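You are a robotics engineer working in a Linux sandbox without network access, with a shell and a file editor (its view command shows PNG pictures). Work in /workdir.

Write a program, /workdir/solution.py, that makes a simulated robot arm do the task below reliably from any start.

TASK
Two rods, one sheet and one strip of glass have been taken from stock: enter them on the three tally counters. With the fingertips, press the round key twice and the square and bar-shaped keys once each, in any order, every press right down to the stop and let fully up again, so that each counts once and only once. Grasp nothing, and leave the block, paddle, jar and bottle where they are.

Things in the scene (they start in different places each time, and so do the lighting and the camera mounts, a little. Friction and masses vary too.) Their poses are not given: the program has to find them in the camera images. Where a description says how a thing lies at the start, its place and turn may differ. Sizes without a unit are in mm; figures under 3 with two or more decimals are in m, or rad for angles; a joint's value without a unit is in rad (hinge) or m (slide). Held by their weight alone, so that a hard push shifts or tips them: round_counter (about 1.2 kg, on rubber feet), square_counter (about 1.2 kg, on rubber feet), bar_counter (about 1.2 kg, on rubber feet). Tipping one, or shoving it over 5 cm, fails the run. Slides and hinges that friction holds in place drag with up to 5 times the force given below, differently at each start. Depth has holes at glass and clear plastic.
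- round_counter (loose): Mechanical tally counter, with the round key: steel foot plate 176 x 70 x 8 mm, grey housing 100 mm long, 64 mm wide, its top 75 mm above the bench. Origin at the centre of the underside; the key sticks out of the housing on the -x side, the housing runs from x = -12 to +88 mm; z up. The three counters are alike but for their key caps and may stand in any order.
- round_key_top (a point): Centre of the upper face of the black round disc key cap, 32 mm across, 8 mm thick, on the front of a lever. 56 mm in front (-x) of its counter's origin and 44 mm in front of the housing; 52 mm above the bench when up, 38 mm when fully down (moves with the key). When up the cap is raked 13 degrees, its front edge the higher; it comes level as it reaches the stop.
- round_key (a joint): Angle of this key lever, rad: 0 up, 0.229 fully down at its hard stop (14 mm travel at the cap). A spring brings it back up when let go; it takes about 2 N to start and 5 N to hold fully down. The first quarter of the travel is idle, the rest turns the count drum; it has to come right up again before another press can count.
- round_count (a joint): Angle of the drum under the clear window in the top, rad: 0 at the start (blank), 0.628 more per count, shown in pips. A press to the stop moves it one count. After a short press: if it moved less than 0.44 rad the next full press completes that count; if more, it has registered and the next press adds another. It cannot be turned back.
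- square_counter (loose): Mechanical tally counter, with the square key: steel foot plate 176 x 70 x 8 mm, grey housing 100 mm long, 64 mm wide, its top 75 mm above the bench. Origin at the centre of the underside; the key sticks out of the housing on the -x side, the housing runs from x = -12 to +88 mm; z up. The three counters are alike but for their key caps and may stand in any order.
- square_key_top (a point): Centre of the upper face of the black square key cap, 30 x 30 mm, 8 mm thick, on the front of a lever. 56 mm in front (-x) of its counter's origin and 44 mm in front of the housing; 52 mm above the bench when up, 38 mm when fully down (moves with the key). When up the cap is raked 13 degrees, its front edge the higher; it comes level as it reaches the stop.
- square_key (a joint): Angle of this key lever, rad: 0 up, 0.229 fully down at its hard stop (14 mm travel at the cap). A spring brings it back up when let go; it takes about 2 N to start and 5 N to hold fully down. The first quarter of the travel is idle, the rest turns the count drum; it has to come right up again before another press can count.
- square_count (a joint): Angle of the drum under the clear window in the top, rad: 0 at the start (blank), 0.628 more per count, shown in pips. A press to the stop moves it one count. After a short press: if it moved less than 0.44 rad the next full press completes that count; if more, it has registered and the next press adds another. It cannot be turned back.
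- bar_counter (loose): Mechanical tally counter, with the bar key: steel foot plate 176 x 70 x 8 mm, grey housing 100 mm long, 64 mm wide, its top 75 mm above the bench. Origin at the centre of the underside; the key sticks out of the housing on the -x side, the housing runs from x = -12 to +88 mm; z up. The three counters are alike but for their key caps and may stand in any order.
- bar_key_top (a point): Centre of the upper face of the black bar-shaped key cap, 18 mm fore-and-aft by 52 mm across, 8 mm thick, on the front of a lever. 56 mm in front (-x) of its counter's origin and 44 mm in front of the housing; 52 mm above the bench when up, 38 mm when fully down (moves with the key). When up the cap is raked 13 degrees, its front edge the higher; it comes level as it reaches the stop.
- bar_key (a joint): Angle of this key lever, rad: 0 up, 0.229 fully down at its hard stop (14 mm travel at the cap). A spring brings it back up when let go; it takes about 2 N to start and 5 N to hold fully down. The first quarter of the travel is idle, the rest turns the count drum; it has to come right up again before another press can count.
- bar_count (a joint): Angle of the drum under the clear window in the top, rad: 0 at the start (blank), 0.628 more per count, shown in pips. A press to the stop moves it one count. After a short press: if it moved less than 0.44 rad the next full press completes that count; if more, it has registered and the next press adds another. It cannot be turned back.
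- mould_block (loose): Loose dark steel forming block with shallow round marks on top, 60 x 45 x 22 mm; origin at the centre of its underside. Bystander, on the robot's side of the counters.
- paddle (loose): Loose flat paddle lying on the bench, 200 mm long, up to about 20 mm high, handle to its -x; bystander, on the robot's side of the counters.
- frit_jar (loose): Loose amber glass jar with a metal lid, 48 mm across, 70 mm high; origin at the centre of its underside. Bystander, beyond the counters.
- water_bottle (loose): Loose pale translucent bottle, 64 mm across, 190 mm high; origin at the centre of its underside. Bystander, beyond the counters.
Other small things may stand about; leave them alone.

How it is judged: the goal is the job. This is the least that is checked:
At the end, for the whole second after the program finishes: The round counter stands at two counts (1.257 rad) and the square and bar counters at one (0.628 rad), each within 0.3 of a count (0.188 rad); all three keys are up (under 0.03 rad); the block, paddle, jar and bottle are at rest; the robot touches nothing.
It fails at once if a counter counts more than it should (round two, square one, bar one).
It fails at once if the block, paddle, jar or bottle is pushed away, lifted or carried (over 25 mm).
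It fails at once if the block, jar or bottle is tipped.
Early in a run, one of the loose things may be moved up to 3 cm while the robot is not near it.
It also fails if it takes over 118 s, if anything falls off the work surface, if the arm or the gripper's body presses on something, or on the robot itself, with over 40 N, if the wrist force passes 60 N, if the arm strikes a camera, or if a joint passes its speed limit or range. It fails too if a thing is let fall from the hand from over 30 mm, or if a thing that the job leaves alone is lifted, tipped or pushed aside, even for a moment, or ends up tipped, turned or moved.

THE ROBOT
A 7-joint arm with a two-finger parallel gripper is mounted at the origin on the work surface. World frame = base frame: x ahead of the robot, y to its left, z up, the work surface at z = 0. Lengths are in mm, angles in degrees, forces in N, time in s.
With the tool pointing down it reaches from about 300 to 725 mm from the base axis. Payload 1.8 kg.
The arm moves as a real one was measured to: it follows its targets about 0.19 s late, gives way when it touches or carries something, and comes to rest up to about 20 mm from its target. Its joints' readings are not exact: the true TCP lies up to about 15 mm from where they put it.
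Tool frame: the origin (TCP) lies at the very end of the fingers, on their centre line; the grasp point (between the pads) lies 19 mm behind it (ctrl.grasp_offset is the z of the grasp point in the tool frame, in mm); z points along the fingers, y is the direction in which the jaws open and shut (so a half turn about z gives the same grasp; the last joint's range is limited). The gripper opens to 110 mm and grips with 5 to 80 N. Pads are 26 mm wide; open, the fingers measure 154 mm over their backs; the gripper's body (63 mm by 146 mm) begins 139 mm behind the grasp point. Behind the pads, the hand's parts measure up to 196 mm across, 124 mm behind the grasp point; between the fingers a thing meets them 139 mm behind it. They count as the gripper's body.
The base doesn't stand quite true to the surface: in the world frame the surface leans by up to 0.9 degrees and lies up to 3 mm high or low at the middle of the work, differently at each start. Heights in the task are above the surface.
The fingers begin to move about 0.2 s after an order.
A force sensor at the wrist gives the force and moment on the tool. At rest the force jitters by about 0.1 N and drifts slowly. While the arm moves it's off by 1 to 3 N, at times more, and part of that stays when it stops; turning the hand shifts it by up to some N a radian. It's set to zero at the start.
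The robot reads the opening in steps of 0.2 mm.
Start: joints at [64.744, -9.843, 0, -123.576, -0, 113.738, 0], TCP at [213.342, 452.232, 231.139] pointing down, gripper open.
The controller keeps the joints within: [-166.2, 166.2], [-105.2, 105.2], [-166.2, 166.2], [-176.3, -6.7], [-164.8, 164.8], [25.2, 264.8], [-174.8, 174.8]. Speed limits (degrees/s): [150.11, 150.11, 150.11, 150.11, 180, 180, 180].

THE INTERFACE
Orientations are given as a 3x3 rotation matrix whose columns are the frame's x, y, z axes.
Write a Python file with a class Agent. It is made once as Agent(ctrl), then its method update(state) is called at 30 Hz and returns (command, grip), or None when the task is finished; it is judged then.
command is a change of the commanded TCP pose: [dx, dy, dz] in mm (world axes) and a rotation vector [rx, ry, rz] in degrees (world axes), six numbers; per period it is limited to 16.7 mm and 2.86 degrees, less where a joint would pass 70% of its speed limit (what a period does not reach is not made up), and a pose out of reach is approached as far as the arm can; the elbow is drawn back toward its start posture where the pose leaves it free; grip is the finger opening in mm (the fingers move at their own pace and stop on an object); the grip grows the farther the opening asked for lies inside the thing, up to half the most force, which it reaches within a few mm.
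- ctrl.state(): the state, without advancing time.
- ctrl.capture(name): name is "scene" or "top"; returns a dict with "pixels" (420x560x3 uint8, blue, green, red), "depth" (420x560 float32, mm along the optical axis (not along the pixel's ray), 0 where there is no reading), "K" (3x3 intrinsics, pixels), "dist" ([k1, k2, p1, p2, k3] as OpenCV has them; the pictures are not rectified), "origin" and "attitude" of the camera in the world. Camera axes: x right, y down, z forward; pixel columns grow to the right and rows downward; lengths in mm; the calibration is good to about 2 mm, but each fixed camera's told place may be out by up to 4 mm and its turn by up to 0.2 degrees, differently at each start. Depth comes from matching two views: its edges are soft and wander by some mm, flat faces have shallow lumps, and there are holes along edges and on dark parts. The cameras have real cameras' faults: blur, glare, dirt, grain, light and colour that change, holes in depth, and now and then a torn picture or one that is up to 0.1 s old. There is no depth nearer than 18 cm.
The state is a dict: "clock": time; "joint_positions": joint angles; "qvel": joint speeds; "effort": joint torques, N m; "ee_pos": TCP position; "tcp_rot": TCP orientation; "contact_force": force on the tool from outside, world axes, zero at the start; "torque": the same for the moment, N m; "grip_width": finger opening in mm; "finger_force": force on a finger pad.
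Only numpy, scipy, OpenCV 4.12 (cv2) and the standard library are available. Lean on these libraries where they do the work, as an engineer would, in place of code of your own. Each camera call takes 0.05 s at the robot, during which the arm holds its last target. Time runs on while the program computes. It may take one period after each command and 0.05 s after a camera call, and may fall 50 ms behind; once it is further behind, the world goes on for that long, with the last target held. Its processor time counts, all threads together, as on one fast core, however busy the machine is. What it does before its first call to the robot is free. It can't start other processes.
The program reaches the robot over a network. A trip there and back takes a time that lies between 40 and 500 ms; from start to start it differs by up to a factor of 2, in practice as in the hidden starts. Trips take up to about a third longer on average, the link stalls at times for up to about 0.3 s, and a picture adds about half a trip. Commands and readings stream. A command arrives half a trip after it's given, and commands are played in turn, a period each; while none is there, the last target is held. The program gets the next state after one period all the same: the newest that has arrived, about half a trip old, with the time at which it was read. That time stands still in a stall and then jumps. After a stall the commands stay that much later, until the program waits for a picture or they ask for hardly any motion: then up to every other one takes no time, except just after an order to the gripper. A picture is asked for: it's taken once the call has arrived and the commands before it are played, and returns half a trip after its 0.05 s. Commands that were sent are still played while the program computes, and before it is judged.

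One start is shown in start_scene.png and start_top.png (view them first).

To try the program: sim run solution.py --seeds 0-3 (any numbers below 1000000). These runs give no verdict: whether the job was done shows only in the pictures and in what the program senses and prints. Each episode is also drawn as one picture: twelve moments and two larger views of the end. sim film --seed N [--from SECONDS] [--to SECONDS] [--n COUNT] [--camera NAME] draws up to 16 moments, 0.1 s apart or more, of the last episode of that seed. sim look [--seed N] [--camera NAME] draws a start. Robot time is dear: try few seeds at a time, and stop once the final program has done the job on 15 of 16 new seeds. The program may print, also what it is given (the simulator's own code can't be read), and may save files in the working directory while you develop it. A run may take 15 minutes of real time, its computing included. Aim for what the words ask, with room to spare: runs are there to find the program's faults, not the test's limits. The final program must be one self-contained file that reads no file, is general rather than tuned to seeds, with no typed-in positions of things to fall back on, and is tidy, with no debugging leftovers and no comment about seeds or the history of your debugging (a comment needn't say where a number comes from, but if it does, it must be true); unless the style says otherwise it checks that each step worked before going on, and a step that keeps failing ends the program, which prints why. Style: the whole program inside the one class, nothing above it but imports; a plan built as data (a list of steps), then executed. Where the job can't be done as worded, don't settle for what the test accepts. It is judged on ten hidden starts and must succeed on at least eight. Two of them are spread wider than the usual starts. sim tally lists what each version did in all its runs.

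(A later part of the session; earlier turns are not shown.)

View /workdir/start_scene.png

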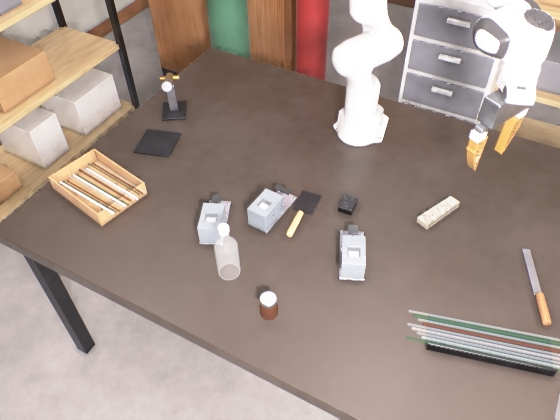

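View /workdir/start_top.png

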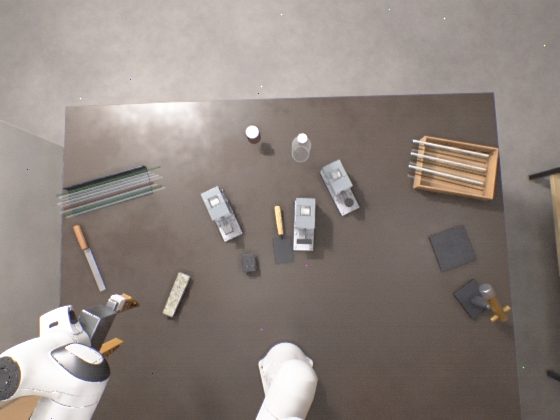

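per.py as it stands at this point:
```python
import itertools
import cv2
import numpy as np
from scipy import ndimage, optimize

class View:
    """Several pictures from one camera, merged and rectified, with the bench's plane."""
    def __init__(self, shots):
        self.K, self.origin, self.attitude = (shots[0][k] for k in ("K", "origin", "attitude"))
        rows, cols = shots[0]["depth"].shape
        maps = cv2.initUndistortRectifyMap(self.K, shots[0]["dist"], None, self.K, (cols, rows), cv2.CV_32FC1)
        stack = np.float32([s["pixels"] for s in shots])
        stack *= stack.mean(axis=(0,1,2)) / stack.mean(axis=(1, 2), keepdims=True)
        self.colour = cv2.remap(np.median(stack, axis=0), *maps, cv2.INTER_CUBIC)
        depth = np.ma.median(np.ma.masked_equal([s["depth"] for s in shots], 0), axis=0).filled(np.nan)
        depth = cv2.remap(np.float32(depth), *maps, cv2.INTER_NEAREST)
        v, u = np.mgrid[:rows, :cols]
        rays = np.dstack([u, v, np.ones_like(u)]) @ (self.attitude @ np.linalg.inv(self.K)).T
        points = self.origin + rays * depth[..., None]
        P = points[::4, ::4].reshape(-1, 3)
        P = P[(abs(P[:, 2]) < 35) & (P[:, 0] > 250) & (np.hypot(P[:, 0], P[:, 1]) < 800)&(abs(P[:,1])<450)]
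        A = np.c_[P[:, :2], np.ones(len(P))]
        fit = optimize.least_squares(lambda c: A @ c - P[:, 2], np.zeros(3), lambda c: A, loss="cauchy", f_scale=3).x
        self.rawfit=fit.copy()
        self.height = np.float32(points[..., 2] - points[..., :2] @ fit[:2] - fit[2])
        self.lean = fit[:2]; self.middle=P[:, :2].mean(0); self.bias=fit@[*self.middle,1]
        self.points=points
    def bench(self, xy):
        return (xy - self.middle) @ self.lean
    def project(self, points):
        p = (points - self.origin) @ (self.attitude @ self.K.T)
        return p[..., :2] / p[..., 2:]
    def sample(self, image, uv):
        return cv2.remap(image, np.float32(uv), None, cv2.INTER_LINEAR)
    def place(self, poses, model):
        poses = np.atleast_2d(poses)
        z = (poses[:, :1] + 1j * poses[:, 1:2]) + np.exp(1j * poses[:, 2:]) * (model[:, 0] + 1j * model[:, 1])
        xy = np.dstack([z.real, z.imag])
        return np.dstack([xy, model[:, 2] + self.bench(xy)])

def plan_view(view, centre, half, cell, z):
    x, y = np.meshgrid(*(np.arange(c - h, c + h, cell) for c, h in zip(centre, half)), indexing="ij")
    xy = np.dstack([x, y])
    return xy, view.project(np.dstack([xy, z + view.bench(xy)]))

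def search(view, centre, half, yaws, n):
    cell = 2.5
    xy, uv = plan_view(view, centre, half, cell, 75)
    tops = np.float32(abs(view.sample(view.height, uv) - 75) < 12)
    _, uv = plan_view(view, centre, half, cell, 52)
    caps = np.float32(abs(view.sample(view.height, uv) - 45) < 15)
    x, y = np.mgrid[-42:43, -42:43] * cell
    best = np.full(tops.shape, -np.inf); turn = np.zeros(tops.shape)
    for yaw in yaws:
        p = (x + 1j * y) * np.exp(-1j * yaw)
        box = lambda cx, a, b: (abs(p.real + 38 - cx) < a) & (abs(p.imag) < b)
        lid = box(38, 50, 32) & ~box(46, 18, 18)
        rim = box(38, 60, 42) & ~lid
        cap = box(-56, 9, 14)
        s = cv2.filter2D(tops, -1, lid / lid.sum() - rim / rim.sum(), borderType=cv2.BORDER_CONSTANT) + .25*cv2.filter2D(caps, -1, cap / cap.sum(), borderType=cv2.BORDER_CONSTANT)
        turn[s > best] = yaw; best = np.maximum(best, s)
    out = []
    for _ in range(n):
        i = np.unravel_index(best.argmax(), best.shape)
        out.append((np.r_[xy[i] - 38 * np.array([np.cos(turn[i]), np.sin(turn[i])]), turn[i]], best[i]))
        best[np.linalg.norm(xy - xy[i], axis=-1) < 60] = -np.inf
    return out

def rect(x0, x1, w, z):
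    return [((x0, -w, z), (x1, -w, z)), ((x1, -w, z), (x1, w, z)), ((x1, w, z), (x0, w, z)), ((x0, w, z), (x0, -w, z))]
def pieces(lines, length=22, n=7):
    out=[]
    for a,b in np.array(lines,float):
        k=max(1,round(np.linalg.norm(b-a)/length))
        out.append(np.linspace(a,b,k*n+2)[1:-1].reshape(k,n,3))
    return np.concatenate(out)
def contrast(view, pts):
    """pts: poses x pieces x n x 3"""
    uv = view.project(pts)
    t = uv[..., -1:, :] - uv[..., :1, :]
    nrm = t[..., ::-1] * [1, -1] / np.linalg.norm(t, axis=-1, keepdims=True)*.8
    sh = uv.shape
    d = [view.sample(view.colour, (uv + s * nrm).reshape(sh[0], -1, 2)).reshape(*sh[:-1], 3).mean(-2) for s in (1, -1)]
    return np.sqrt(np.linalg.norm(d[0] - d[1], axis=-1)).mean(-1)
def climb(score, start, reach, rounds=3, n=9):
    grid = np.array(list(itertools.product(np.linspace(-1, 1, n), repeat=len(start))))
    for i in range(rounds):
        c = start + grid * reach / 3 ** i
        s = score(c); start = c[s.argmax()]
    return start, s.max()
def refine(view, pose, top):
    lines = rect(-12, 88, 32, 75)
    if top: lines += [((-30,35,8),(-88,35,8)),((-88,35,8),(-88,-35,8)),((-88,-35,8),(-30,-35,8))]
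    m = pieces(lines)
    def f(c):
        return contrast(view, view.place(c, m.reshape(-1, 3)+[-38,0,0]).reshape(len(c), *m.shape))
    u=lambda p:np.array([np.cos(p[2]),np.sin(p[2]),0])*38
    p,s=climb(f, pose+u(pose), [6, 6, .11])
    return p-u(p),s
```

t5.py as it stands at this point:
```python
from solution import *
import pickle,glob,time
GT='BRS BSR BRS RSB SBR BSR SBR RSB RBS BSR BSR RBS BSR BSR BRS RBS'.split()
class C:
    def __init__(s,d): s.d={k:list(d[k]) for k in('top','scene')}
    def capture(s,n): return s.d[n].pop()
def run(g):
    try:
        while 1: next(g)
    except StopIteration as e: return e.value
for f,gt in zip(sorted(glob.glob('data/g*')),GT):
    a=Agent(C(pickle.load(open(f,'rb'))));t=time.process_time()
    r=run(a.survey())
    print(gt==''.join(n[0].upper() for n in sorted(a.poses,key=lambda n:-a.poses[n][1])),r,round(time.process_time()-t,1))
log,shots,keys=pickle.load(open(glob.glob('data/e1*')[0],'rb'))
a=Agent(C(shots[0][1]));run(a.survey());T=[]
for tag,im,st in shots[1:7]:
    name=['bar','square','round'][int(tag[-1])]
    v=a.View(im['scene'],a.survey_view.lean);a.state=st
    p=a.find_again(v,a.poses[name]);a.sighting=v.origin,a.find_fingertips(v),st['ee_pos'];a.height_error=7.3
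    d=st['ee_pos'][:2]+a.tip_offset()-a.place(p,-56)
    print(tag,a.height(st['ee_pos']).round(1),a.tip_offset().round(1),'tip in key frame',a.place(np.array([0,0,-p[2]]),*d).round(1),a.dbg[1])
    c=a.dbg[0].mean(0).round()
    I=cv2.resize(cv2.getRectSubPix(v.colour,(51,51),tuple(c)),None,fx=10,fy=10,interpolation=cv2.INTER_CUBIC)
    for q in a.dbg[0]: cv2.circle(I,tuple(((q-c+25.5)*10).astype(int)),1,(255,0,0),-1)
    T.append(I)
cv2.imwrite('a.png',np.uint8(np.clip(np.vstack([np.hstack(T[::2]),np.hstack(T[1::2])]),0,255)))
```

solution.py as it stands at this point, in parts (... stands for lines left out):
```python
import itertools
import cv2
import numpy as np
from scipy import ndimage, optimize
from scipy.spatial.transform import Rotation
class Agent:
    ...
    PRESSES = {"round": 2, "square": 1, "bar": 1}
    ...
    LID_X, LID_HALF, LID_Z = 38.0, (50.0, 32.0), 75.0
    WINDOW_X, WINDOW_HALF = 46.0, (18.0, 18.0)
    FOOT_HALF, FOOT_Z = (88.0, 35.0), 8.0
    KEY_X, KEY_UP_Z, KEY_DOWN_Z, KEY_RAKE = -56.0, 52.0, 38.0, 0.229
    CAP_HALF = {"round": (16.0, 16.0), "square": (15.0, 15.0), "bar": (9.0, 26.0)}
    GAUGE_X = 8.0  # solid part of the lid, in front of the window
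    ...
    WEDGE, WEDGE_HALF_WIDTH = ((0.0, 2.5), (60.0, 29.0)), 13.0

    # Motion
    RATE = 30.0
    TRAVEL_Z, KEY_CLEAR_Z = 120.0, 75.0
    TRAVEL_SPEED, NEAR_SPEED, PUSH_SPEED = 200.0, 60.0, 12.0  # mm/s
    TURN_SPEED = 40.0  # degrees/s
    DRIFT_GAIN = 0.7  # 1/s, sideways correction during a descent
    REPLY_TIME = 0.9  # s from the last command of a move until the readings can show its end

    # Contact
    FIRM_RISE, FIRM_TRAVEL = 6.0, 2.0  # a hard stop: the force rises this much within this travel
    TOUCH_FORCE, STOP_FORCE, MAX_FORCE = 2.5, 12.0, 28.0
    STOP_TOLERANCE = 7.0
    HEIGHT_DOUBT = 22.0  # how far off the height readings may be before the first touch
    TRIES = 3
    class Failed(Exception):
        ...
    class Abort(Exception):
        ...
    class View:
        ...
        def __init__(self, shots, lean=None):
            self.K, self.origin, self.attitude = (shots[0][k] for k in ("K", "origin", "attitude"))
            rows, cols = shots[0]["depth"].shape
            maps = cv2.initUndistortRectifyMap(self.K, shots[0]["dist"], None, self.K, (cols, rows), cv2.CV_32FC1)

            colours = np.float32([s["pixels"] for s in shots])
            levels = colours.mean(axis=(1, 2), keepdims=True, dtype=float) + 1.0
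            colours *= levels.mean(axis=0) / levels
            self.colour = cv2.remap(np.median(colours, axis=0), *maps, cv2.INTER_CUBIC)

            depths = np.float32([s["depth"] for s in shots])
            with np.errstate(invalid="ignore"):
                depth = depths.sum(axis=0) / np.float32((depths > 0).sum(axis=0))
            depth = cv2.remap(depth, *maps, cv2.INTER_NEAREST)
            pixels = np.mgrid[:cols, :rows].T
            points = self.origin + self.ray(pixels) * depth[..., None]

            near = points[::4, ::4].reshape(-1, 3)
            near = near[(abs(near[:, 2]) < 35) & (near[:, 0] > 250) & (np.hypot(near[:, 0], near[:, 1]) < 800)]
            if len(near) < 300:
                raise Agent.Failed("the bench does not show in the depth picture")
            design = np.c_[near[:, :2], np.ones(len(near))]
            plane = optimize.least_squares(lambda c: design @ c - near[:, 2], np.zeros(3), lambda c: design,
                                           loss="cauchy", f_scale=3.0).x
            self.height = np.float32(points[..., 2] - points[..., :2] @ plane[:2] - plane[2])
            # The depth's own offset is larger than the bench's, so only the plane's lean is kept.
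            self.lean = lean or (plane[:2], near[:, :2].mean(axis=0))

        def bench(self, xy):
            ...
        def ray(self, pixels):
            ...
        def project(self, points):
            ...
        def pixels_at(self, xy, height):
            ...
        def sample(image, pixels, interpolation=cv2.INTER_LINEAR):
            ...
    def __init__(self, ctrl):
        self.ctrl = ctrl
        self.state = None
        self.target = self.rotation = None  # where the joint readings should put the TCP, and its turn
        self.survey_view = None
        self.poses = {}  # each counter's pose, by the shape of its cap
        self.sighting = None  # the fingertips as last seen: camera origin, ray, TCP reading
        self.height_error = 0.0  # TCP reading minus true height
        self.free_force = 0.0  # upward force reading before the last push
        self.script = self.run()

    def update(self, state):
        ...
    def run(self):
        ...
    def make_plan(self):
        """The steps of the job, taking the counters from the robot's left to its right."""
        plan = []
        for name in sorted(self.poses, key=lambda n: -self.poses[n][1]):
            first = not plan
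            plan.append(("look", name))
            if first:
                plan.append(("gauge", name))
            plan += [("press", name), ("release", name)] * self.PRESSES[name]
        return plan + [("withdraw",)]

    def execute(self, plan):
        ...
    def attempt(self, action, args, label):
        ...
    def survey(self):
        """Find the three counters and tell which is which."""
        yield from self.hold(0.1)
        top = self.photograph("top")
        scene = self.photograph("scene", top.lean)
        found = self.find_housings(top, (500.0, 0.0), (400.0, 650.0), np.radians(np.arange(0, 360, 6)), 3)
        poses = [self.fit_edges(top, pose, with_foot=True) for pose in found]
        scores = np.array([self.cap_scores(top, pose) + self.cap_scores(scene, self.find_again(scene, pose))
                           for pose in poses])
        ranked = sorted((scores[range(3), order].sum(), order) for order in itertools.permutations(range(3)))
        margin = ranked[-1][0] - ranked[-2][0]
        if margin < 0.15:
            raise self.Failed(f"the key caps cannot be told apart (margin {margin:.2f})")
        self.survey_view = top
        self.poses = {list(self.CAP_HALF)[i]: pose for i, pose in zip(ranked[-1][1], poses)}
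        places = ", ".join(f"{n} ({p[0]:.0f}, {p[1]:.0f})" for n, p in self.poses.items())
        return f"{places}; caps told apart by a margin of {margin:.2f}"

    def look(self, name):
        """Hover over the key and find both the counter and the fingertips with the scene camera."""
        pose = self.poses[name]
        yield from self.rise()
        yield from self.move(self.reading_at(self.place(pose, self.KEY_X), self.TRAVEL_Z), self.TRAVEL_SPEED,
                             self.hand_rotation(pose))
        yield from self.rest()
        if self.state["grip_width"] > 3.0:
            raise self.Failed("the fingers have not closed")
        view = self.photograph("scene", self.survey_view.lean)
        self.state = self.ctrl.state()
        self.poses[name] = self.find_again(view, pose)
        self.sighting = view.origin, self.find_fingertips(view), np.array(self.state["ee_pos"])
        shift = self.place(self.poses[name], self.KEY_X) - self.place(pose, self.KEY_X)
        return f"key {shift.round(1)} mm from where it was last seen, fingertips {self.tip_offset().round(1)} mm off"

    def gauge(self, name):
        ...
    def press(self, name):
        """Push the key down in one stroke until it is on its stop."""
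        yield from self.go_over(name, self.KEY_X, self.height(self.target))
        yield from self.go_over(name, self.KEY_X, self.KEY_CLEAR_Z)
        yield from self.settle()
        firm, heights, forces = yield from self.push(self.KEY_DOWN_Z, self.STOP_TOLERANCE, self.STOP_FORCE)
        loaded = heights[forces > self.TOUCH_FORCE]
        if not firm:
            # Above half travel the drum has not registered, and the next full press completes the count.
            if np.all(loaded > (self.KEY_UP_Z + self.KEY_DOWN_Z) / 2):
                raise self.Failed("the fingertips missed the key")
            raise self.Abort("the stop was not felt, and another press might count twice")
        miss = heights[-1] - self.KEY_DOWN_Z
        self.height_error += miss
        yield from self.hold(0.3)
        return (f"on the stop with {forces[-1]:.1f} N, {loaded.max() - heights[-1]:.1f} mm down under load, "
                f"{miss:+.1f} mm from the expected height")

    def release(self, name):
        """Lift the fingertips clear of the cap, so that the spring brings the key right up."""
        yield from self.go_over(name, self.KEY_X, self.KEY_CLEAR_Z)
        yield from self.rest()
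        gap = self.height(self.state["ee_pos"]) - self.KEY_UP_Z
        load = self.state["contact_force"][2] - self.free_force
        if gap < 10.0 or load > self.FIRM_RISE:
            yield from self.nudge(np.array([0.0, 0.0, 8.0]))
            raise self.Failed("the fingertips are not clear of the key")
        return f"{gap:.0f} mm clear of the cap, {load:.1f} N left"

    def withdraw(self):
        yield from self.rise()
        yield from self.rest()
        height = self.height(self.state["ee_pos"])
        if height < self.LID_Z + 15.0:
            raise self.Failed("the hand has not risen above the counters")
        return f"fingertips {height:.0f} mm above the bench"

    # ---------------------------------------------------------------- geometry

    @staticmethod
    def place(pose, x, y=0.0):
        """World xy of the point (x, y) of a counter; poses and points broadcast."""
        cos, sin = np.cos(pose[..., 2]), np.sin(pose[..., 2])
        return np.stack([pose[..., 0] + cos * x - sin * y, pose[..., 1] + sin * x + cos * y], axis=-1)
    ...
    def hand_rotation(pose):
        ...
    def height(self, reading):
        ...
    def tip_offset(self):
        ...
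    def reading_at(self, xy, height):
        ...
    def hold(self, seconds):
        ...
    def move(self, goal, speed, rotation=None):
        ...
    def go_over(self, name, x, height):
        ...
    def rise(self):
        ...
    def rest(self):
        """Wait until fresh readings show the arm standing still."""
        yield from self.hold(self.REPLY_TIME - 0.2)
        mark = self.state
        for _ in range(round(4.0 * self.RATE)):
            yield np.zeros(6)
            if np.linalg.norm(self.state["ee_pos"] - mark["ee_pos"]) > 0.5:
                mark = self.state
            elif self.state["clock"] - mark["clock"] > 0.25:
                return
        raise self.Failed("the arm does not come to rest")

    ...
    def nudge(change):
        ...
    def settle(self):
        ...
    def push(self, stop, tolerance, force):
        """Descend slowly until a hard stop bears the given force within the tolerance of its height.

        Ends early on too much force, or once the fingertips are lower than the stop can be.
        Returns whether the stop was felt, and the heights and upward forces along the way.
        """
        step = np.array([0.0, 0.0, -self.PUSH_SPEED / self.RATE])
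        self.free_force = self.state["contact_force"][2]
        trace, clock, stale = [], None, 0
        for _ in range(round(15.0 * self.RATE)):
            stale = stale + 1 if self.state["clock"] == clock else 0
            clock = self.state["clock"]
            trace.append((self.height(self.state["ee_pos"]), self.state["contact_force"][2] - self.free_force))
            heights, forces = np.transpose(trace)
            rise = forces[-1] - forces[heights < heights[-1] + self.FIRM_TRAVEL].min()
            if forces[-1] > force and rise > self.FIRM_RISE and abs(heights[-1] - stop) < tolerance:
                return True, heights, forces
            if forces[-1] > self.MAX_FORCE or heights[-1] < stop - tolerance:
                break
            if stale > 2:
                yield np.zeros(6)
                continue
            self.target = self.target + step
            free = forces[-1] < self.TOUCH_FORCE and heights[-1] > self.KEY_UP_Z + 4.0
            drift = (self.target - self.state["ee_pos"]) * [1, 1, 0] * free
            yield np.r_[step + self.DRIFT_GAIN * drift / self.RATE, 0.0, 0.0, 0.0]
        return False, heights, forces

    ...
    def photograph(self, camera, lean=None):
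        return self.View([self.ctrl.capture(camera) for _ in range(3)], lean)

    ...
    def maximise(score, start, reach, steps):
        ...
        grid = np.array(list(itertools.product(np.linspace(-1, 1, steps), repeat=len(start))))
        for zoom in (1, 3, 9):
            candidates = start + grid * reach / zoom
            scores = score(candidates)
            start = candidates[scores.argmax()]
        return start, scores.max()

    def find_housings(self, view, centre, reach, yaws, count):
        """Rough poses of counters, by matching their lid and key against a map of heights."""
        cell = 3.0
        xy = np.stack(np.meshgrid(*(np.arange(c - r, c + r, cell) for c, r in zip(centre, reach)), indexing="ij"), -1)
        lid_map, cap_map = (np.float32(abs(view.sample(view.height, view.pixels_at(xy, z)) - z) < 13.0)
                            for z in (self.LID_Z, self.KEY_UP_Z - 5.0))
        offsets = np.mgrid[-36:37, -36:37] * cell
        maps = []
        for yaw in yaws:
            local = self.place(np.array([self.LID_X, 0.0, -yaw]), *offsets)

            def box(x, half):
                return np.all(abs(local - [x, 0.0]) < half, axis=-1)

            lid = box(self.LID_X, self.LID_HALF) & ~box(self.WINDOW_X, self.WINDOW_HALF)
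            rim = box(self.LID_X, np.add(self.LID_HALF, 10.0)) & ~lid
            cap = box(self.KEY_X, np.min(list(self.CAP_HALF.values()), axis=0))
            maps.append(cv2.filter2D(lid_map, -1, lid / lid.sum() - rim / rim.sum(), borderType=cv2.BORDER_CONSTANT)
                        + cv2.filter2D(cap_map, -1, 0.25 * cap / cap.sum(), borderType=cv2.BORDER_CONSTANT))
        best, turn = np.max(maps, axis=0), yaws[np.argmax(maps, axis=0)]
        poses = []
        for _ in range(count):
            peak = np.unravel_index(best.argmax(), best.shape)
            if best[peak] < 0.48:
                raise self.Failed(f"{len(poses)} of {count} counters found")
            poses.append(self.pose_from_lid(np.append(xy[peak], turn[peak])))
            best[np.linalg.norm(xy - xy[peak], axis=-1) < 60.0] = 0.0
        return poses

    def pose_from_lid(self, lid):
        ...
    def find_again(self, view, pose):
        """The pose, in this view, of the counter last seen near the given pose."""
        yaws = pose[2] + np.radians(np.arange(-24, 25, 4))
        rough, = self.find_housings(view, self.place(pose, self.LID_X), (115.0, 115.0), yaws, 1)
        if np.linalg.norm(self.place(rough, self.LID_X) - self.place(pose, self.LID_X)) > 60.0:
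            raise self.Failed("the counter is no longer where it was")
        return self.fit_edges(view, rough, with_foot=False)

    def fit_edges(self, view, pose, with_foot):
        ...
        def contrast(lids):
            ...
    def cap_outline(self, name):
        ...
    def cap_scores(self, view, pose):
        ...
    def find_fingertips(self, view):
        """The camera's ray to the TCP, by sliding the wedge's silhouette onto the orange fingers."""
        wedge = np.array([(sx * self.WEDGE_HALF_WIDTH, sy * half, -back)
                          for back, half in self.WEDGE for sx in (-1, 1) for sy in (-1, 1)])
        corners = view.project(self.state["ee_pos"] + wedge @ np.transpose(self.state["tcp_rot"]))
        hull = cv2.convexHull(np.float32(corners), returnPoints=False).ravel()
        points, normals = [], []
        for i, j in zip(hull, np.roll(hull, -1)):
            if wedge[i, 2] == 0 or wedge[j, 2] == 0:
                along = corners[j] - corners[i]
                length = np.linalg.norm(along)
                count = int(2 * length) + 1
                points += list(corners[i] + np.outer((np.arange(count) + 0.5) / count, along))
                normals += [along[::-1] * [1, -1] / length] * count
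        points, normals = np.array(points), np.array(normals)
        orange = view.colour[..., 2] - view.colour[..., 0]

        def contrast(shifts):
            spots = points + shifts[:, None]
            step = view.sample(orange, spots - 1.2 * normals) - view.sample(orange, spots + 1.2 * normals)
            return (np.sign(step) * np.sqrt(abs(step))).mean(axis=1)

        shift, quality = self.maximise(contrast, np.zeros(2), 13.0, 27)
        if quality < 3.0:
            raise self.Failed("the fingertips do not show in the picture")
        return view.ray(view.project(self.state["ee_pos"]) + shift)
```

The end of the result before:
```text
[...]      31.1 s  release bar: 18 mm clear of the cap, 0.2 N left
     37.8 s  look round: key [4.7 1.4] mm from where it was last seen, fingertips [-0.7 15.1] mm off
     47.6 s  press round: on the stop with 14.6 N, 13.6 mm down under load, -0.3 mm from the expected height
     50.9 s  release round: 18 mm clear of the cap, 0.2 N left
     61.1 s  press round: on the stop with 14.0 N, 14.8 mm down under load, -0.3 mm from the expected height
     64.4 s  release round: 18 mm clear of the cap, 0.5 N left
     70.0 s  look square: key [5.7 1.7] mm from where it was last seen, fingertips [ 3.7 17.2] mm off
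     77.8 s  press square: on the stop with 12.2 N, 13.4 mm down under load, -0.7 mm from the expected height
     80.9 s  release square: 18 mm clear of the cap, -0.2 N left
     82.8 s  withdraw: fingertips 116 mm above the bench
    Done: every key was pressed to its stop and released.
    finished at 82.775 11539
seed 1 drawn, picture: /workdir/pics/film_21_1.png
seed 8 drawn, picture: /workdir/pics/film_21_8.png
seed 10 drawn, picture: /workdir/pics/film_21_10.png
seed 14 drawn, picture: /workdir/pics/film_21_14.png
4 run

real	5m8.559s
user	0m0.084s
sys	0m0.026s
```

```bash
cd /workdir; cat > an.py <<'E'
from solution import *
import pickle,glob,sys
rows=[];rows2=[]
for f in sys.argv[1:]:
    log,shots,poses,lean=pickle.load(open(f,'rb'));print(f)
    a=Agent(None);a.survey_view=a.View(shots[0][2]);T=[];P=[]
    for tag,cam,sh,st,he in shots:
        if not tag.startswith('press') or len(sh)>1: continue
        v=a.View(sh,lean);a.state=st;name=tag.split()[1];p=poses[name];a.height_error=he
        try:
            a.sighting=v.origin,a.find_fingertips(v),st['ee_pos']
            d=st['ee_pos'][:2]+a.tip_offset()-a.place(p,-56)
            print(' ',tag,'h',a.height(st['ee_pos']).round(1),'off',a.tip_offset().round(1),'tip in key frame',a.place(np.array([0,0,-p[2]]),*d).round(1),st['contact_force'].round(1),st['finger_force'],'yaw',np.degrees(p[2]).round())
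        except Exception as e: print(tag,e)
        c=v.pixels_at(a.place(p,-56),np.array(38.))
        I=cv2.resize(cv2.getRectSubPix(v.colour,(41,41),tuple(c)),(240,240),interpolation=cv2.INTER_CUBIC);cv2.circle(I,(120,120),2,(0,0,255),-1);T.append(I)
    v=a.View(shots[-1][2],lean)
    for n in('round','square','bar'):
        p=a.find_again(v,poses[n]);print('  moved',n,(p-poses[n]).round(2))
        X,Y=np.meshgrid(np.arange(70,22,-.2)[:240],np.arange(24,-24,-.2)[:240],indexing='ij')
        I=v.sample(v.colour,v.pixels_at(a.place(p,X,Y),X*0+70),cv2.INTER_CUBIC);P.append((I-np.percentile(I,90))*3+235)
    rows.append(np.hstack((T+[P[0]*0]*4)[:4]+P))
cv2.imwrite('a.png',np.uint8(np.clip(np.vstack(rows),0,255)))
E
python3 an.py data/r_1153[6-9].pkl
python3 - <<'E'
import pickle
log,shots,poses,lean=pickle.load(open('/workdir/data/r_11539.pkl','rb'))
for t,st,tg in [l for l in log if l[0] in('press round','release round')][:780:6]:
    print(t[:3],'%.2f'%st['clock'],(st['ee_pos']-tg).round(1)[:2],st['ee_pos'][2].round(1),tg.round(1),st['contact_force'].round(1))
E
```

View /workdir/a.png

```text
data/r_11536.pkl
  press bar h 37.6 off [-1.8  6. ] tip in key frame [-2.6  0. ] [-5.6 -0.2 16.3] 8.075788411370013 yaw -0.0
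  press round h 37.6 off [-0.8 13.7] tip in key frame [-2.4 -0.9] [-4.6  0.9 15.8] 7.995005174016114 yaw 10.0
  press round h 37.6 off [-0.5 13.9] tip in key frame [-9.5  3.9] [-5.7  1.4 15.5] 7.727845049084863 yaw 10.0
  press square h 37.6 off [ 0.4 14.8] tip in key frame [-3.6 -0.9] [-5.1  1.9 16.6] 8.171967112866696 yaw 18.0
  moved round [0.   0.11 0.  ]
  moved square [-0.04  0.02 -0.  ]
  moved bar [0. 0. 0.]
data/r_11537.pkl
  press round h 37.6 off [ 0.5 -2.3] tip in key frame [-3.1 -2.3] [-4.1 -2.8 15.8] 7.752271725330502 yaw 35.0
  press round h 37.6 off [ 1.  -1.9] tip in key frame [-9.8 -2.4] [-4.6 -3.6 15.2] 7.585457396414768 yaw 35.0
  press bar h 37.6 off [-2.8  4.3] tip in key frame [-0.3  0.2] [-5.   0.5 15.4] 7.594544570019934 yaw 347.0
  press square h 37.7 off [0.2 6.7] tip in key frame [-3.7 -1.3] [-4.4  3.5 17.4] 8.632019333417702 yaw 348.0
  moved round [0.07 0.01 0.  ]
  moved square [-0.25 -0.12  0.  ]
  moved bar [ 0. -0.  0.]
data/r_11538.pkl
  press bar h 37.5 off [-3.5  6.6] tip in key frame [-3.2 -0.8] [-4.8 -1.9 17.2] 8.611947986937594 yaw 13.0
  press square h 37.6 off [-5.4  7.4] tip in key frame [-0.2 -0.1] [-4.9  0.9 17.3] 8.48930497213587 yaw 355.0
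  press round h 37.5 off [-4.4  8.6] tip in key frame [-1.2 -1.6] [-4.2  3.6 18.8] 9.251443016310077 yaw 321.0
  press round h 37.5 off [-4.2  8.8] tip in key frame [-10.5  -2.8] [-5.3  4.5 18. ] 8.96442008583108 yaw 321.0
  moved round [ 0.2 -0.  -0. ]
  moved square [-0.1   0.13 -0.  ]
  moved bar [-0.25  0.01 -0.  ]
data/r_11539.pkl
  press bar h 37.5 off [-4.9  4.5] tip in key frame [-2.2 -1.5] [-4.8 -2.3 16.4] 8.289871172267738 yaw -1.0
  press round h 37.5 off [-1.  15.2] tip in key frame [-0.4 -0.7] [-5.   0.6 18.2] 9.193407427665079 yaw 22.0
  press round h 37.5 off [-1.5 14.1] tip in key frame [-9.8  3.8] [-6.4  0.9 17.7] 8.880115459431863 yaw 22.0
  press square h 37.5 off [ 2.5 16.1] tip in key frame [-2.4 -1.3] [-5.2  2.2 17.2] 8.66358761129959 yaw 25.0
  moved round [-0.68 -0.68  0.01]
  moved square [0.56 0.22 0.  ]
  moved bar [-0.22  0.11  0.  ]
pre 35.52 [ 0.7 11. ] 123.0 [ 606.2 -106.6  124.9] [-0.1 -0.1 -0. ]
pre 38.04 [ 1.3 13. ] 122.8 [ 606.2 -106.6   79.9] [-0.1  0.1 -0.1]
pre 38.26 [ 1.3 13. ] 122.7 [ 606.2 -106.6   79.9] [ 0.   0.1 -0.2]
pre 38.47 [ 1.3 13. ] 122.7 [ 606.2 -106.6   79.9] [ 0.   0.3 -0.1]
pre 38.66 [1.4 8.9] 123.4 [ 606.2 -106.6   79.9] [-0.  -0.1  0.2]
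pre 38.86 [0.5 3.8] 121.4 [ 606.2 -106.6   79.9] [0.2 0.  1.1]
pre 39.06 [-3.1  4.9] 109.5 [ 606.2 -106.6   79.9] [ 0.4 -0.7  0.1]
pre 39.27 [-2.3  5.3] 90.7 [ 606.2 -106.6   79.9] [ 0.   0.3 -0.5]
pre 39.46 [-2.1  5.1] 79.6 [ 606.2 -106.6   79.9] [ 0.1  0.1 -0.6]
pre 39.65 [-1.7  5.2] 78.9 [ 606.2 -106.6   79.9] [0.1 0.1 0. ]
pre 39.87 [-1.4  5.6] 78.8 [ 606.2 -106.6   79.9] [ 0.2  0.  -0.1]
pre 40.07 [-1.4  5.8] 78.7 [ 606.2 -106.6   79.9] [-0.   0.3 -0.1]
pre 40.27 [-1.4  5.7] 78.7 [ 606.2 -106.6   79.9] [-0.2  0.1 -0.1]
pre 40.47 [-1.4  5.7] 78.6 [ 606.2 -106.6   79.9] [0.1 0.2 0.1]
pre 40.67 [-1.4  5.7] 78.6 [ 606.2 -106.6   79.9] [0.1 0.4 0.2]
pre 40.87 [-1.5  5.2] 78.5 [ 606.2 -106.6   79.9] [0.2 0.3 0. ]
pre 41.07 [-2.   1.3] 78.6 [ 606.2 -106.6   79.9] [-0.2  0.1 -0.3]
pre 41.27 [-2.3 -0.3] 78.5 [ 606.2 -106.6   79.9] [ 0.2 -0.  -0.4]
pre 41.46 [-2.2  0.5] 78.5 [ 606.2 -106.6   79.1] [ 0.1  0.1 -0.5]
pre 41.67 [-2.1  0.7] 78.5 [ 606.2 -106.6   76.7] [ 0.1  0.  -0.3]
pre 41.83 [-2.1  0.5] 78.5 [ 606.2 -106.6   74.3] [ 0.1  0.  -0.1]
pre 42.07 [-2.1  0.5] 78.5 [ 606.2 -106.6   71.9] [-0.1  0.1 -0. ]
pre 42.25 [-1.9  0.4] 78.5 [ 606.2 -106.6   69.5] [-0.1  0.  -0.3]
pre 42.46 [-1.4  0.4] 77.9 [ 606.2 -106.6   67.1] [ 0.1  0.3 -0. ]
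pre 42.66 [-1.1  0.2] 75.5 [ 606.2 -106.6   64.7] [ 0.2 -0.1  0. ]
pre 42.86 [-0.7  0. ] 72.8 [ 606.2 -106.6   62.3] [ 0.2 -0.4 -0.1]
pre 43.06 [-0.4 -0.1] 70.4 [ 606.2 -106.6   59.9] [-0.1 -0.1 -0.4]
pre 43.26 [ 0.  -0.2] 68.2 [ 606.2 -106.6   57.5] [ 0.  -0.2  0. ]
pre 43.45 [ 0.3 -0.3] 65.9 [ 606.2 -106.6   55.1] [ 0.1  0.  -0. ]
pre 43.64 [ 0.7 -0.4] 63.7 [ 606.2 -106.6   52.7] [ 0.2 -0.   0. ]
pre 43.85 [ 1.  -0.4] 61.3 [ 606.2 -106.6   50.3] [-0.1  0.2  0.1]
pre 44.05 [ 1.  -0.4] 60.3 [ 606.2 -106.6   47.9] [-0.5  0.   1.4]
pre 44.25 [ 1.  -0.5] 59.6 [ 606.2 -106.6   45.5] [-0.6  0.3  2. ]
pre 44.46 [ 0.7 -0.6] 57.1 [ 606.2 -106.6   43.1] [-0.6  0.5  1.8]
pre 44.63 [ 0.6 -0.7] 55.6 [ 606.2 -106.6   40.7] [-1.3  0.2  3.3]
pre 44.86 [ 0.6 -0.7] 55.4 [ 606.2 -106.6   38.3] [-1.5  0.4  4.3]
pre 45.07 [ 0.5 -0.7] 55.0 [ 606.2 -106.6   35.9] [-1.6  0.5  5.4]
pre 45.26 [ 0.6 -0.7] 54.7 [ 606.2 -106.6   33.5] [-2.   0.7  6.6]
pre 45.47 [ 0.4 -0.8] 53.9 [ 606.2 -106.6   31.1] [-1.9  0.3  6.9]
pre 45.66 [ 0.3 -0.8] 51.8 [ 606.2 -106.6   28.7] [-2.   0.3  6.9]
pre 45.87 [ 0.1 -0.9] 49.3 [ 606.2 -106.6   26.3] [-1.9  0.4  7.2]
pre 46.07 [ 0.1 -0.9] 47.2 [ 606.2 -106.6   23.9] [-2.4  0.4  7.6]
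pre 46.26 [ 0.1 -0.9] 45.6 [ 606.2 -106.6   21.5] [-2.2  0.3  8. ]
pre 46.46 [ 0.1 -0.9] 44.0 [ 606.2 -106.6   19.1] [-2.6 -0.1  8.2]
pre 46.66 [ 0.2 -0.8] 43.0 [ 606.2 -106.6   16.7] [-3.   0.5 10.6]
pre 46.86 [ 0.2 -0.9] 42.9 [ 606.2 -106.6   14.3] [-3.2  0.2 10.8]
pre 47.07 [ 0.2 -0.9] 42.7 [ 606.2 -106.6   11.9] [-3.7  0.7 12.4]
pre 47.27 [ 0.2 -0.9] 42.6 [ 606.2 -106.6    9.5] [-3.9  0.5 13.8]
pre 47.45 [ 0.3 -0.9] 42.5 [ 606.2 -106.6    9.5] [-4.2  0.4 15.1]
pre 47.67 [ 0.2 -0.9] 42.3 [ 606.2 -106.6    9.5] [-4.7  0.7 16.6]
pre 47.83 [ 0.3 -0.9] 42.2 [ 606.2 -106.6    9.5] [-5.   0.8 17.9]
rel 48.83 [ 0.5 -0.7] 42.1 [ 606.  -106.8   79.6] [-4.9  0.6 18.2]
rel 49.02 [ 0.5 -0.7] 42.1 [ 606.  -106.8   79.6] [-5.1  0.8 18.2]
rel 49.19 [ 0.5 -0.7] 42.1 [ 606.  -106.8   79.6] [-4.8  0.8 18.3]
rel 49.39 [ 0.5 -0.7] 42.1 [ 606.  -106.8   79.6] [-5.   0.7 18.2]
rel 49.61 [ 0.6 -0.7] 42.3 [ 606.  -106.8   79.6] [-5.1  0.6 16.5]
rel 49.81 [ 1.  -0.8] 43.2 [ 606.  -106.8   79.6] [-5.1  0.5  9.1]
rel 50.02 [ 2.2 -0.9] 45.4 [ 606.  -106.8   79.6] [-2.   0.3  2.5]
rel 50.22 [ 7.  -1.4] 56.1 [ 606.  -106.8   79.6] [-0.5  0.8  1.4]
rel 50.42 [10.1 -1.5] 69.7 [ 606.  -106.8   79.6] [ 0.4 -0.3  0.2]
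rel 50.62 [10.2 -1.7] 74.2 [ 606.  -106.8   79.6] [-0.2 -0.   0. ]
rel 50.82 [ 9.8 -1.7] 74.2 [ 606.  -106.8   79.6] [-0.1 -0.  -0.3]
pre 51.01 [ 9.8 -1.7] 74.2 [ 606.  -106.8   79.6] [-0.2 -0.1 -0.3]
pre 51.22 [ 9.8 -1.7] 74.2 [ 606.  -106.8   79.6] [-0.1  0.  -0.2]
pre 51.42 [ 9.8 -1.7] 74.2 [ 606.  -106.8   79.6] [-0.3  0.  -0.3]
pre 51.62 [ 9.8 -1.6] 74.2 [ 606.  -106.8   79.6] [ 0.  -0.  -0.3]
pre 51.82 [ 9.8 -1.7] 74.2 [ 606.  -106.8   79.6] [-0.1 -0.  -0.1]
pre 52.01 [ 9.8 -1.7] 74.1 [ 606.  -106.8   79.6] [-0.2 -0.1 -0.5]
pre 52.22 [ 9.8 -1.7] 74.2 [ 606.  -106.8   79.6] [ 0.1 -0.1 -0.3]
pre 52.42 [ 9.8 -1.7] 74.2 [ 606.  -106.8   79.6] [ 0.1 -0.1 -0.4]
pre 52.62 [ 9.8 -1.7] 74.2 [ 606.  -106.8   79.6] [-0.1 -0.2 -0.2]
pre 52.78 [ 9.8 -1.7] 74.2 [ 606.  -106.8   79.6] [-0.1  0.1 -0.4]
pre 53.02 [ 8.9 -1.6] 73.8 [ 606.  -106.8   79.6] [ 0.1 -0.4  0.2]
pre 53.22 [ 5.1 -1.1] 73.3 [ 606.  -106.8   79.6] [-0.   0.  -0.1]
pre 53.42 [ 4.2 -0.9] 73.8 [ 606.  -106.8   79.6] [-0.1 -0.1 -0.2]
pre 53.62 [ 4.1 -0.8] 73.9 [ 606.  -106.8   79.6] [-0.3  0.2 -0.1]
pre 53.82 [ 4.1 -0.8] 73.9 [ 606.  -106.8   79.6] [-0.1  0.1 -0.2]
pre 54.02 [ 4.1 -0.8] 73.9 [ 606.  -106.8   79.6] [-0.3 -0.  -0.3]
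pre 54.23 [ 4.1 -0.8] 73.9 [ 606.  -106.8   79.6] [-0.2  0.2 -0. ]
pre 54.42 [ 2.8 -0.6] 73.6 [ 606.  -106.8   79.6] [ 0.1 -0.1  0.2]
pre 54.62 [-0.3  0. ] 73.7 [ 606.  -106.8   79.6] [-0.4 -0.  -0.1]
pre 54.82 [-1.1  0.2] 74.2 [ 606.  -106.8   79.6] [-0.1 -0.1 -0.1]
pre 55.01 [-1.2  0.2] 74.2 [ 606.  -106.8   79.6] [ 0.2  0.  -0.2]
pre 55.23 [-1.2  0.2] 74.1 [ 606.  -106.8   77.2] [-0.1  0.1 -0.3]
pre 55.42 [-1.2  0.3] 74.1 [ 606.  -106.8   74.8] [-0.   0.1 -0.1]
pre 55.62 [-1.2  0.3] 74.1 [ 606.  -106.8   72.4] [ 0.1 -0.  -0.2]
pre 55.82 [-1.8  0.3] 73.6 [ 606.  -106.8   70. ] [ 0.1  0.2 -0.2]
pre 56.02 [-3.5  0.6] 72.3 [ 606.  -106.8   67.6] [ 0.1  0.  -0.2]
pre 56.20 [-4.8  0.8] 71.2 [ 606.  -106.8   65.2] [-0. -0.  0.]
pre 56.42 [-6.4  1.1] 69.9 [ 606.  -106.8   62.8] [ 0.1  0.  -0.2]
pre 56.60 [-7.7  1.3] 68.8 [ 606.  -106.8   60.4] [ 0.3 -0.1  0.2]
pre 56.82 [-9.   1.5] 67.8 [ 606.  -106.8   58. ] [-0.1 -0.  -0.2]
pre 57.01 [-9.8  1.6] 66.7 [ 606.  -106.8   55.6] [0.1 0.  0.3]
pre 57.22 [-9.7  1.6] 64.4 [ 606.  -106.8   53.2] [-0. -0. -0.]
pre 57.38 [-9.4  1.6] 62.0 [ 606.  -106.8   50.8] [ 0.1  0.1 -0. ]
pre 57.62 [-9.3  1.5] 60.0 [ 606.  -106.8   48.4] [-0.4  0.3  1.7]
pre 57.83 [-9.3  1.4] 59.3 [ 606.  -106.8   46. ] [-0.9  0.3  1.9]
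pre 58.02 [-9.4  1.3] 57.0 [ 606.  -106.8   43.6] [-0.8 -0.2  2.2]
pre 58.22 [-9.4  1.2] 56.3 [ 606.  -106.8   41.2] [-1.6  0.3  4.2]
pre 58.42 [-9.4  1.2] 56.0 [ 606.  -106.8   38.8] [-1.9  0.3  5.1]
pre 58.62 [-9.4  1.2] 55.6 [ 606.  -106.8   36.4] [-2.1  0.4  6.3]
pre 58.80 [-9.4  1.2] 55.3 [ 606.  -106.8   34. ] [-2.7  0.4  6.8]
pre 59.02 [-9.6  1.1] 53.7 [ 606.  -106.8   31.6] [-2.9  0.3  7.1]
pre 59.22 [-9.7  1. ] 51.3 [ 606.  -106.8   29.2] [-3.   0.3  7.5]
pre 59.42 [-9.8  1. ] 48.9 [ 606.  -106.8   26.8] [-2.8  0.4  7.1]
pre 59.62 [-9.8  0.9] 46.7 [ 606.  -106.8   24.4] [-3.3  0.4  7.6]
pre 59.81 [-9.7  0.9] 44.9 [ 606.  -106.8   22. ] [-3.4  0.5  7.6]
pre 60.02 [-9.6  1. ] 42.7 [ 606.  -106.8   19.6] [-3.9  0.5  9.5]
pre 60.23 [-9.6  1. ] 42.6 [ 606.  -106.8   17.2] [-4.2  0.3 10.1]
pre 60.40 [-9.5  0.9] 42.6 [ 606.  -106.8   14.8] [-4.5  0.5 11. ]
pre 60.62 [-9.5  0.9] 42.3 [ 606.  -106.8   12.4] [-5.   0.4 12.6]
pre 60.83 [-9.5  0.9] 42.2 [ 606.  -106.8   10.4] [-5.5  0.6 13.7]
pre 61.00 [-9.5  0.9] 42.0 [ 606.  -106.8   10.4] [-5.9  0.9 14.8]
pre 61.20 [-9.4  0.9] 41.9 [ 606.  -106.8   10.4] [-6.1  1.1 16. ]
pre 61.42 [-9.5  0.9] 41.7 [ 606.  -106.8   10.4] [-6.3  0.7 17.6]
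rel 62.38 [-9.2  1.1] 41.7 [ 605.8 -107.    79.2] [-6.4  1.1 17.8]
rel 62.58 [-9.2  1.1] 41.7 [ 605.8 -107.    79.2] [-6.6  0.9 17.8]
rel 62.77 [-9.2  1.1] 41.7 [ 605.8 -107.    79.2] [-6.2  0.8 17.4]
rel 62.97 [-9.2  1.1] 41.7 [ 605.8 -107.    79.2] [-6.4  1.  17.8]
rel 63.18 [-9.   1.1] 42.1 [ 605.8 -107.    79.2] [-6.7  0.9 15.1]
rel 63.38 [-8.5  1. ] 43.2 [ 605.8 -107.    79.2] [-4.3  0.2  6.3]
rel 63.58 [-3.6  0.3] 47.9 [ 605.8 -107.    79.2] [-1.4  0.2  1.4]
rel 63.77 [ 2.5 -0.5] 59.7 [ 605.8 -107.    79.2] [-0.8 -0.   1.3]
rel 63.98 [ 5.5 -0.8] 72.0 [ 605.8 -107.    79.2] [-0.   0.3  0. ]
rel 64.18 [ 5.3 -0.8] 74.0 [ 605.8 -107.    79.2] [-0.2  0.2 -0.3]
```

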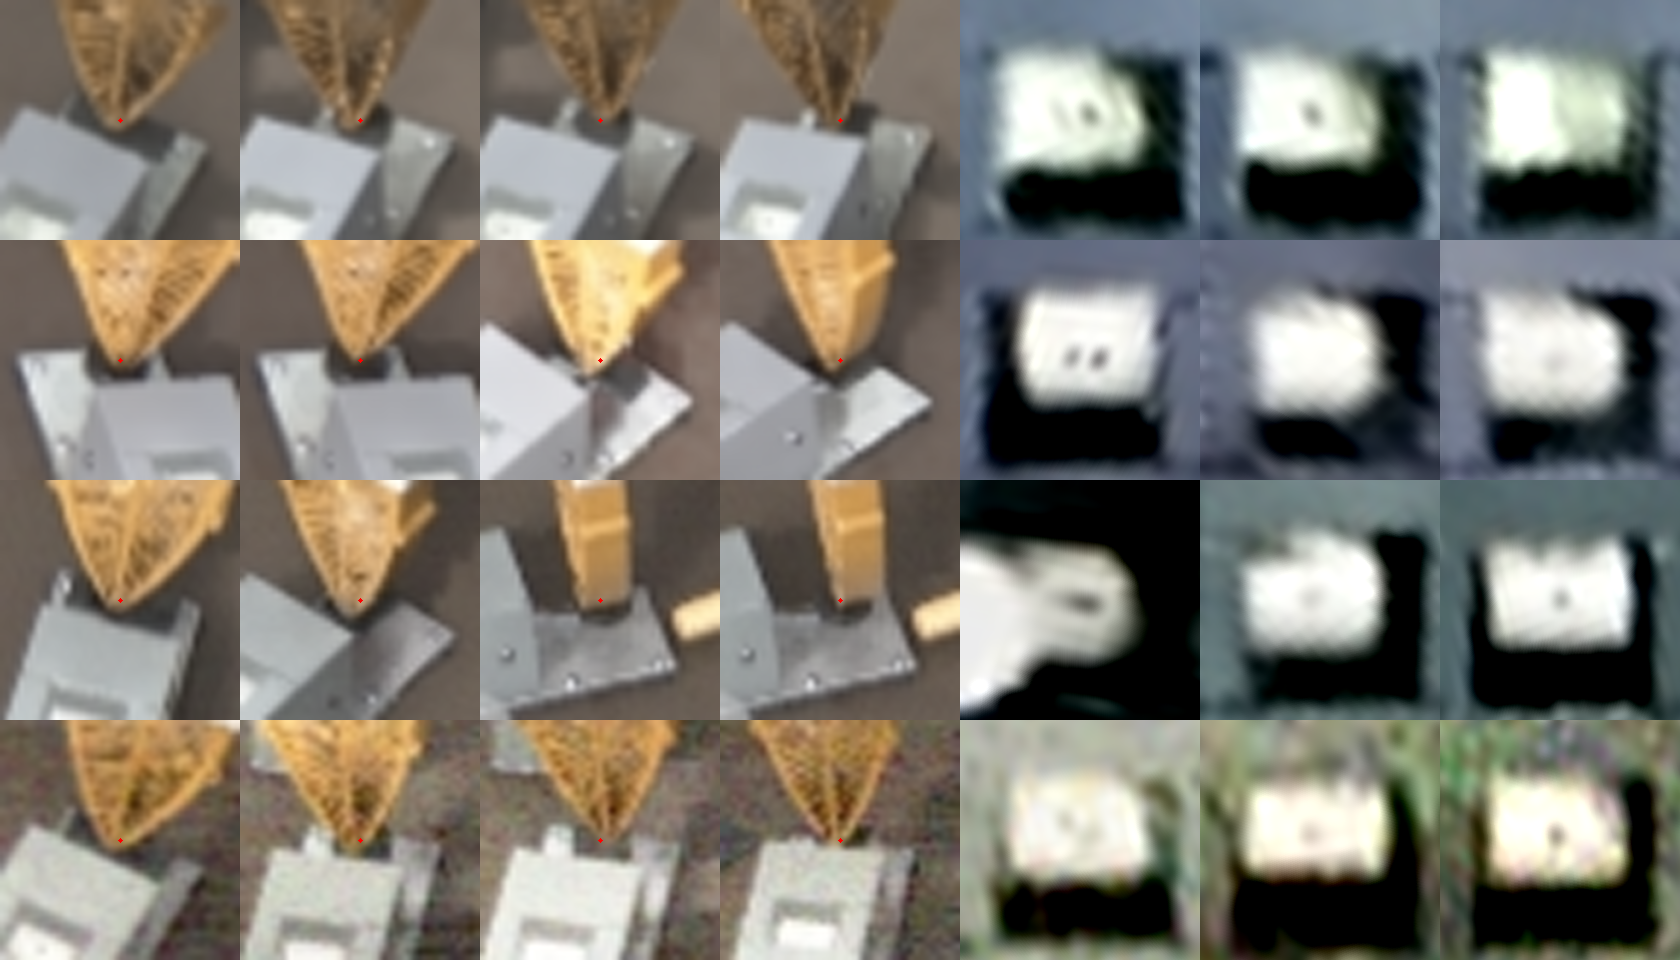

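```bash
cd /workdir; python3 - <<'E'
s=open('solution.py').read()
def rep(a,b):
    global s
    assert s.count(a)==1,a
    s=s.replace(a,b)
rep("""            depths = np.float32([s["depth"] for s in shots])
            with np.errstate(invalid="ignore"):
                depth = depths.sum(axis=0) / np.float32((depths > 0).sum(axis=0))
            depth = cv2.remap(depth, *maps, cv2.INTER_NEAREST)
""","""            depth = np.ma.median(np.ma.masked_equal([s["depth"] for s in shots], 0), axis=0).filled(np.nan)
            depth = cv2.remap(np.float32(depth), *maps, cv2.INTER_NEAREST)
""")
rep('return plan + [("withdraw",)]','return plan')
a=s.index('        """Lift the fingertips clear'); b=s.index("    # ---------------------------------------------------------------- geometry")
s=s[:a]+'''        """Lift the fingertips well clear of the cap, so that the spring brings the key right up."""
        yield from self.rise()
        yield from self.rest()
        gap = self.height(self.state["ee_pos"]) - self.KEY_UP_Z
        if gap < 30.0:
            yield from self.nudge(np.array([0.0, 0.0, 15.0]))
            raise self.Failed(f"the fingertips are not clear of the {name} key")
        return f"fingertips {gap:.0f} mm above the cap"

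'''+s[b:]
rep("""        self.free_force = 0.0  # upward force reading before the last push
""","")
rep('self.free_force = self.state["contact_force"][2]','baseline = self.state["contact_force"][2]')
rep('[2] - self.free_force))','[2] - baseline))')
rep("""        yield from self.go_over(name, self.KEY_X, self.height(self.target))
        yield from self.go_over(name, self.KEY_X, self.KEY_CLEAR_Z)
""","""        yield from self.go_over(name, self.KEY_X, self.TRAVEL_Z)
        # Joint friction shifts the hand sideways when it reverses, so it is lined up after a move downward.
        yield from self.go_over(name, self.KEY_X, self.KEY_CLEAR_Z)
""")
rep("""{loaded.max() - heights[-1]:.1f} mm down under load""","""{loaded[0] - heights[-1]:.1f} mm down under load""")
rep("REPLY_TIME = 0.9  # s from the last command of a move until the readings can show its end","REPLY_TIME = 0.8  # s from a command until the readings begin to show it")
rep("self.hold(self.REPLY_TIME - 0.2)","self.hold(self.REPLY_TIME)")
rep("""        self.state = self.ctrl.state()
        self.poses[name]""","""        self.poses[name]""")
rep("""        return self.View([self.ctrl.capture(camera) for _ in range(3)], lean)
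""","""        shots = [self.ctrl.capture(camera) for _ in range(3)]
        self.state = self.ctrl.state()
        return self.View(shots, lean)
""")
rep('''found = self.find_housings(top, (500.0, 0.0), (400.0, 650.0), np.radians(np.arange(0, 360, 6)), 3)''',
    '''found = self.find_housings(top, np.zeros(2), self.SEARCH_RADIUS, np.radians(np.arange(0, 360, 6)), 3)''')
rep('''    TRIES = 3
''','''    # Vision
    SEARCH_RADIUS = 850.0  # about the robot's base, for a lid whose key is within reach
    SHIFT_RADIUS = 55.0  # about a lid's last place, in case the counter has been moved
    MIN_HOUSING_SCORE, MIN_CAP_MARGIN, MIN_FINGER_SCORE = 0.48, 0.15, 2.5

    TRIES = 3
''')
rep("margin < 0.15","margin < self.MIN_CAP_MARGIN")
rep("quality < 3.0","quality < self.MIN_FINGER_SCORE")
rep("best[peak] < 0.48","best[peak] < self.MIN_HOUSING_SCORE")
rep('''def find_housings(self, view, centre, reach, yaws, count):
        """Rough poses of counters, by matching their lid and key against a map of heights."""
        cell = 3.0
        xy = np.stack(np.meshgrid(*(np.arange(c - r, c + r, cell) for c, r in zip(centre, reach)), indexing="ij"), -1)
''','''def find_housings(self, view, centre, radius, yaws, count):
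        """Rough poses of counters near the centre, by matching their lid and key against a map of heights."""
        cell, margin = 3.0, 108.0
        low, high = centre - radius - margin, centre + radius + margin
        xy = np.moveaxis(np.mgrid[max(low[0], 0.0):high[0]:cell, low[1]:high[1]:cell], 0, -1)
''')
rep("offsets = np.mgrid[-36:37, -36:37] * cell","offsets = np.mgrid[-margin:margin + 1:cell, -margin:margin + 1:cell]")
rep("""        poses = []
        for _ in range(count):""","""        best[np.linalg.norm(xy - centre, axis=-1) > radius] = 0.0
        poses = []
        for _ in range(count):""")
rep("""(115.0, 115.0), yaws, 1)
        if np.linalg.norm(self.place(rough, self.LID_X) - self.place(pose, self.LID_X)) > 60.0:
            raise self.Failed("the counter is no longer where it was")
""","""self.SHIFT_RADIUS, yaws, 1)
""")
open('solution.py','w').write(s)
E
cat > t6.py <<'E'
from solution import *
import pickle,glob,time
GT='BRS BSR BRS RSB SBR BSR SBR RSB RBS BSR BSR RBS BSR BSR BRS RBS'.split()
class C:
    def __init__(s,d): s.d={k:list(d[k]) for k in('top','scene')}
    def capture(s,n): return s.d[n].pop()
    def state(s): return {}
def run(g):
    try:
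        while 1: next(g)
    except StopIteration as e: return e.value
rng=np.random.default_rng(0)
for f,gt in zip(sorted(glob.glob('data/g*')),GT):
    d=pickle.load(open(f,'rb'));a=Agent(C(d));t=time.process_time()
    r=run(a.survey());t=time.process_time()-t
    v=a.View(d['scene'][:3],a.survey_view.lean);w=0
    for p in a.poses.values():
        q=a.find_again(v,p)
        for k in range(4):
            th=rng.uniform(0,7);q2=a.find_again(v,p+[30*np.cos(th),30*np.sin(th),rng.uniform(-.2,.2)])
            w=max(w,np.linalg.norm(a.place(q,-56)-a.place(q2,-56)))
    print(gt==''.join(n[0].upper() for n in sorted(a.poses,key=lambda n:-a.poses[n][1])),r[-4:],round(t,1),'worst key error after a 30 mm shift',round(w,1))
M=Agent.maximise
for f in sorted(glob.glob('data/r_*')):
    log,shots,poses,lean=pickle.load(open(f,'rb'));a=Agent(None);Q=[]
    def m(*x):
        r=M(*x);Q.append(round(float(r[1]),1));return r
    a.maximise=m;a.MIN_FINGER_SCORE=-9
    for tag,cam,sh,st,he in shots:
        if tag.startswith('look'):
            a.state=st;a.find_fingertips(a.View(sh,lean));a.find_fingertips(a.View(shots[1][2],lean))
    print('finger score',Q[::2],'without a finger',Q[1::2])
E
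python3 t6.py
```

```text
True 0.98 2.6 worst key error after a 30 mm shift 0.6
True 0.59 2.8 worst key error after a 30 mm shift 0.5
True 1.19 2.5 worst key error after a 30 mm shift 0.6
True 1.16 3.4 worst key error after a 30 mm shift 0.6
True 0.66 3.4 worst key error after a 30 mm shift 0.5
True 1.12 2.8 worst key error after a 30 mm shift 0.6
True 1.06 3.3 worst key error after a 30 mm shift 0.6
True 0.91 3.0 worst key error after a 30 mm shift 0.5
True 0.99 3.2 worst key error after a 30 mm shift 0.5
True 0.72 3.2 worst key error after a 30 mm shift 0.4
True 0.98 3.2 worst key error after a 30 mm shift 2.2
True 1.09 2.9 worst key error after a 30 mm shift 0.4
True 0.72 2.6 worst key error after a 30 mm shift 0.3
True 0.68 3.2 worst key error after a 30 mm shift 0.6
True 1.09 2.7 worst key error after a 30 mm shift 0.6
True 0.68 2.9 worst key error after a 30 mm shift 0.6
finger score [6.1, 5.3, 5.1] without a finger [1.2, 4.0, 0.9]
finger score [7.8, 7.4, 7.4] without a finger [1.1, 1.3, 1.5]
finger score [7.4, 7.4, 7.0] without a finger [1.4, 1.0, 1.2]
finger score [7.5, 8.4, 7.3] without a finger [1.9, 1.5, 1.6]
```

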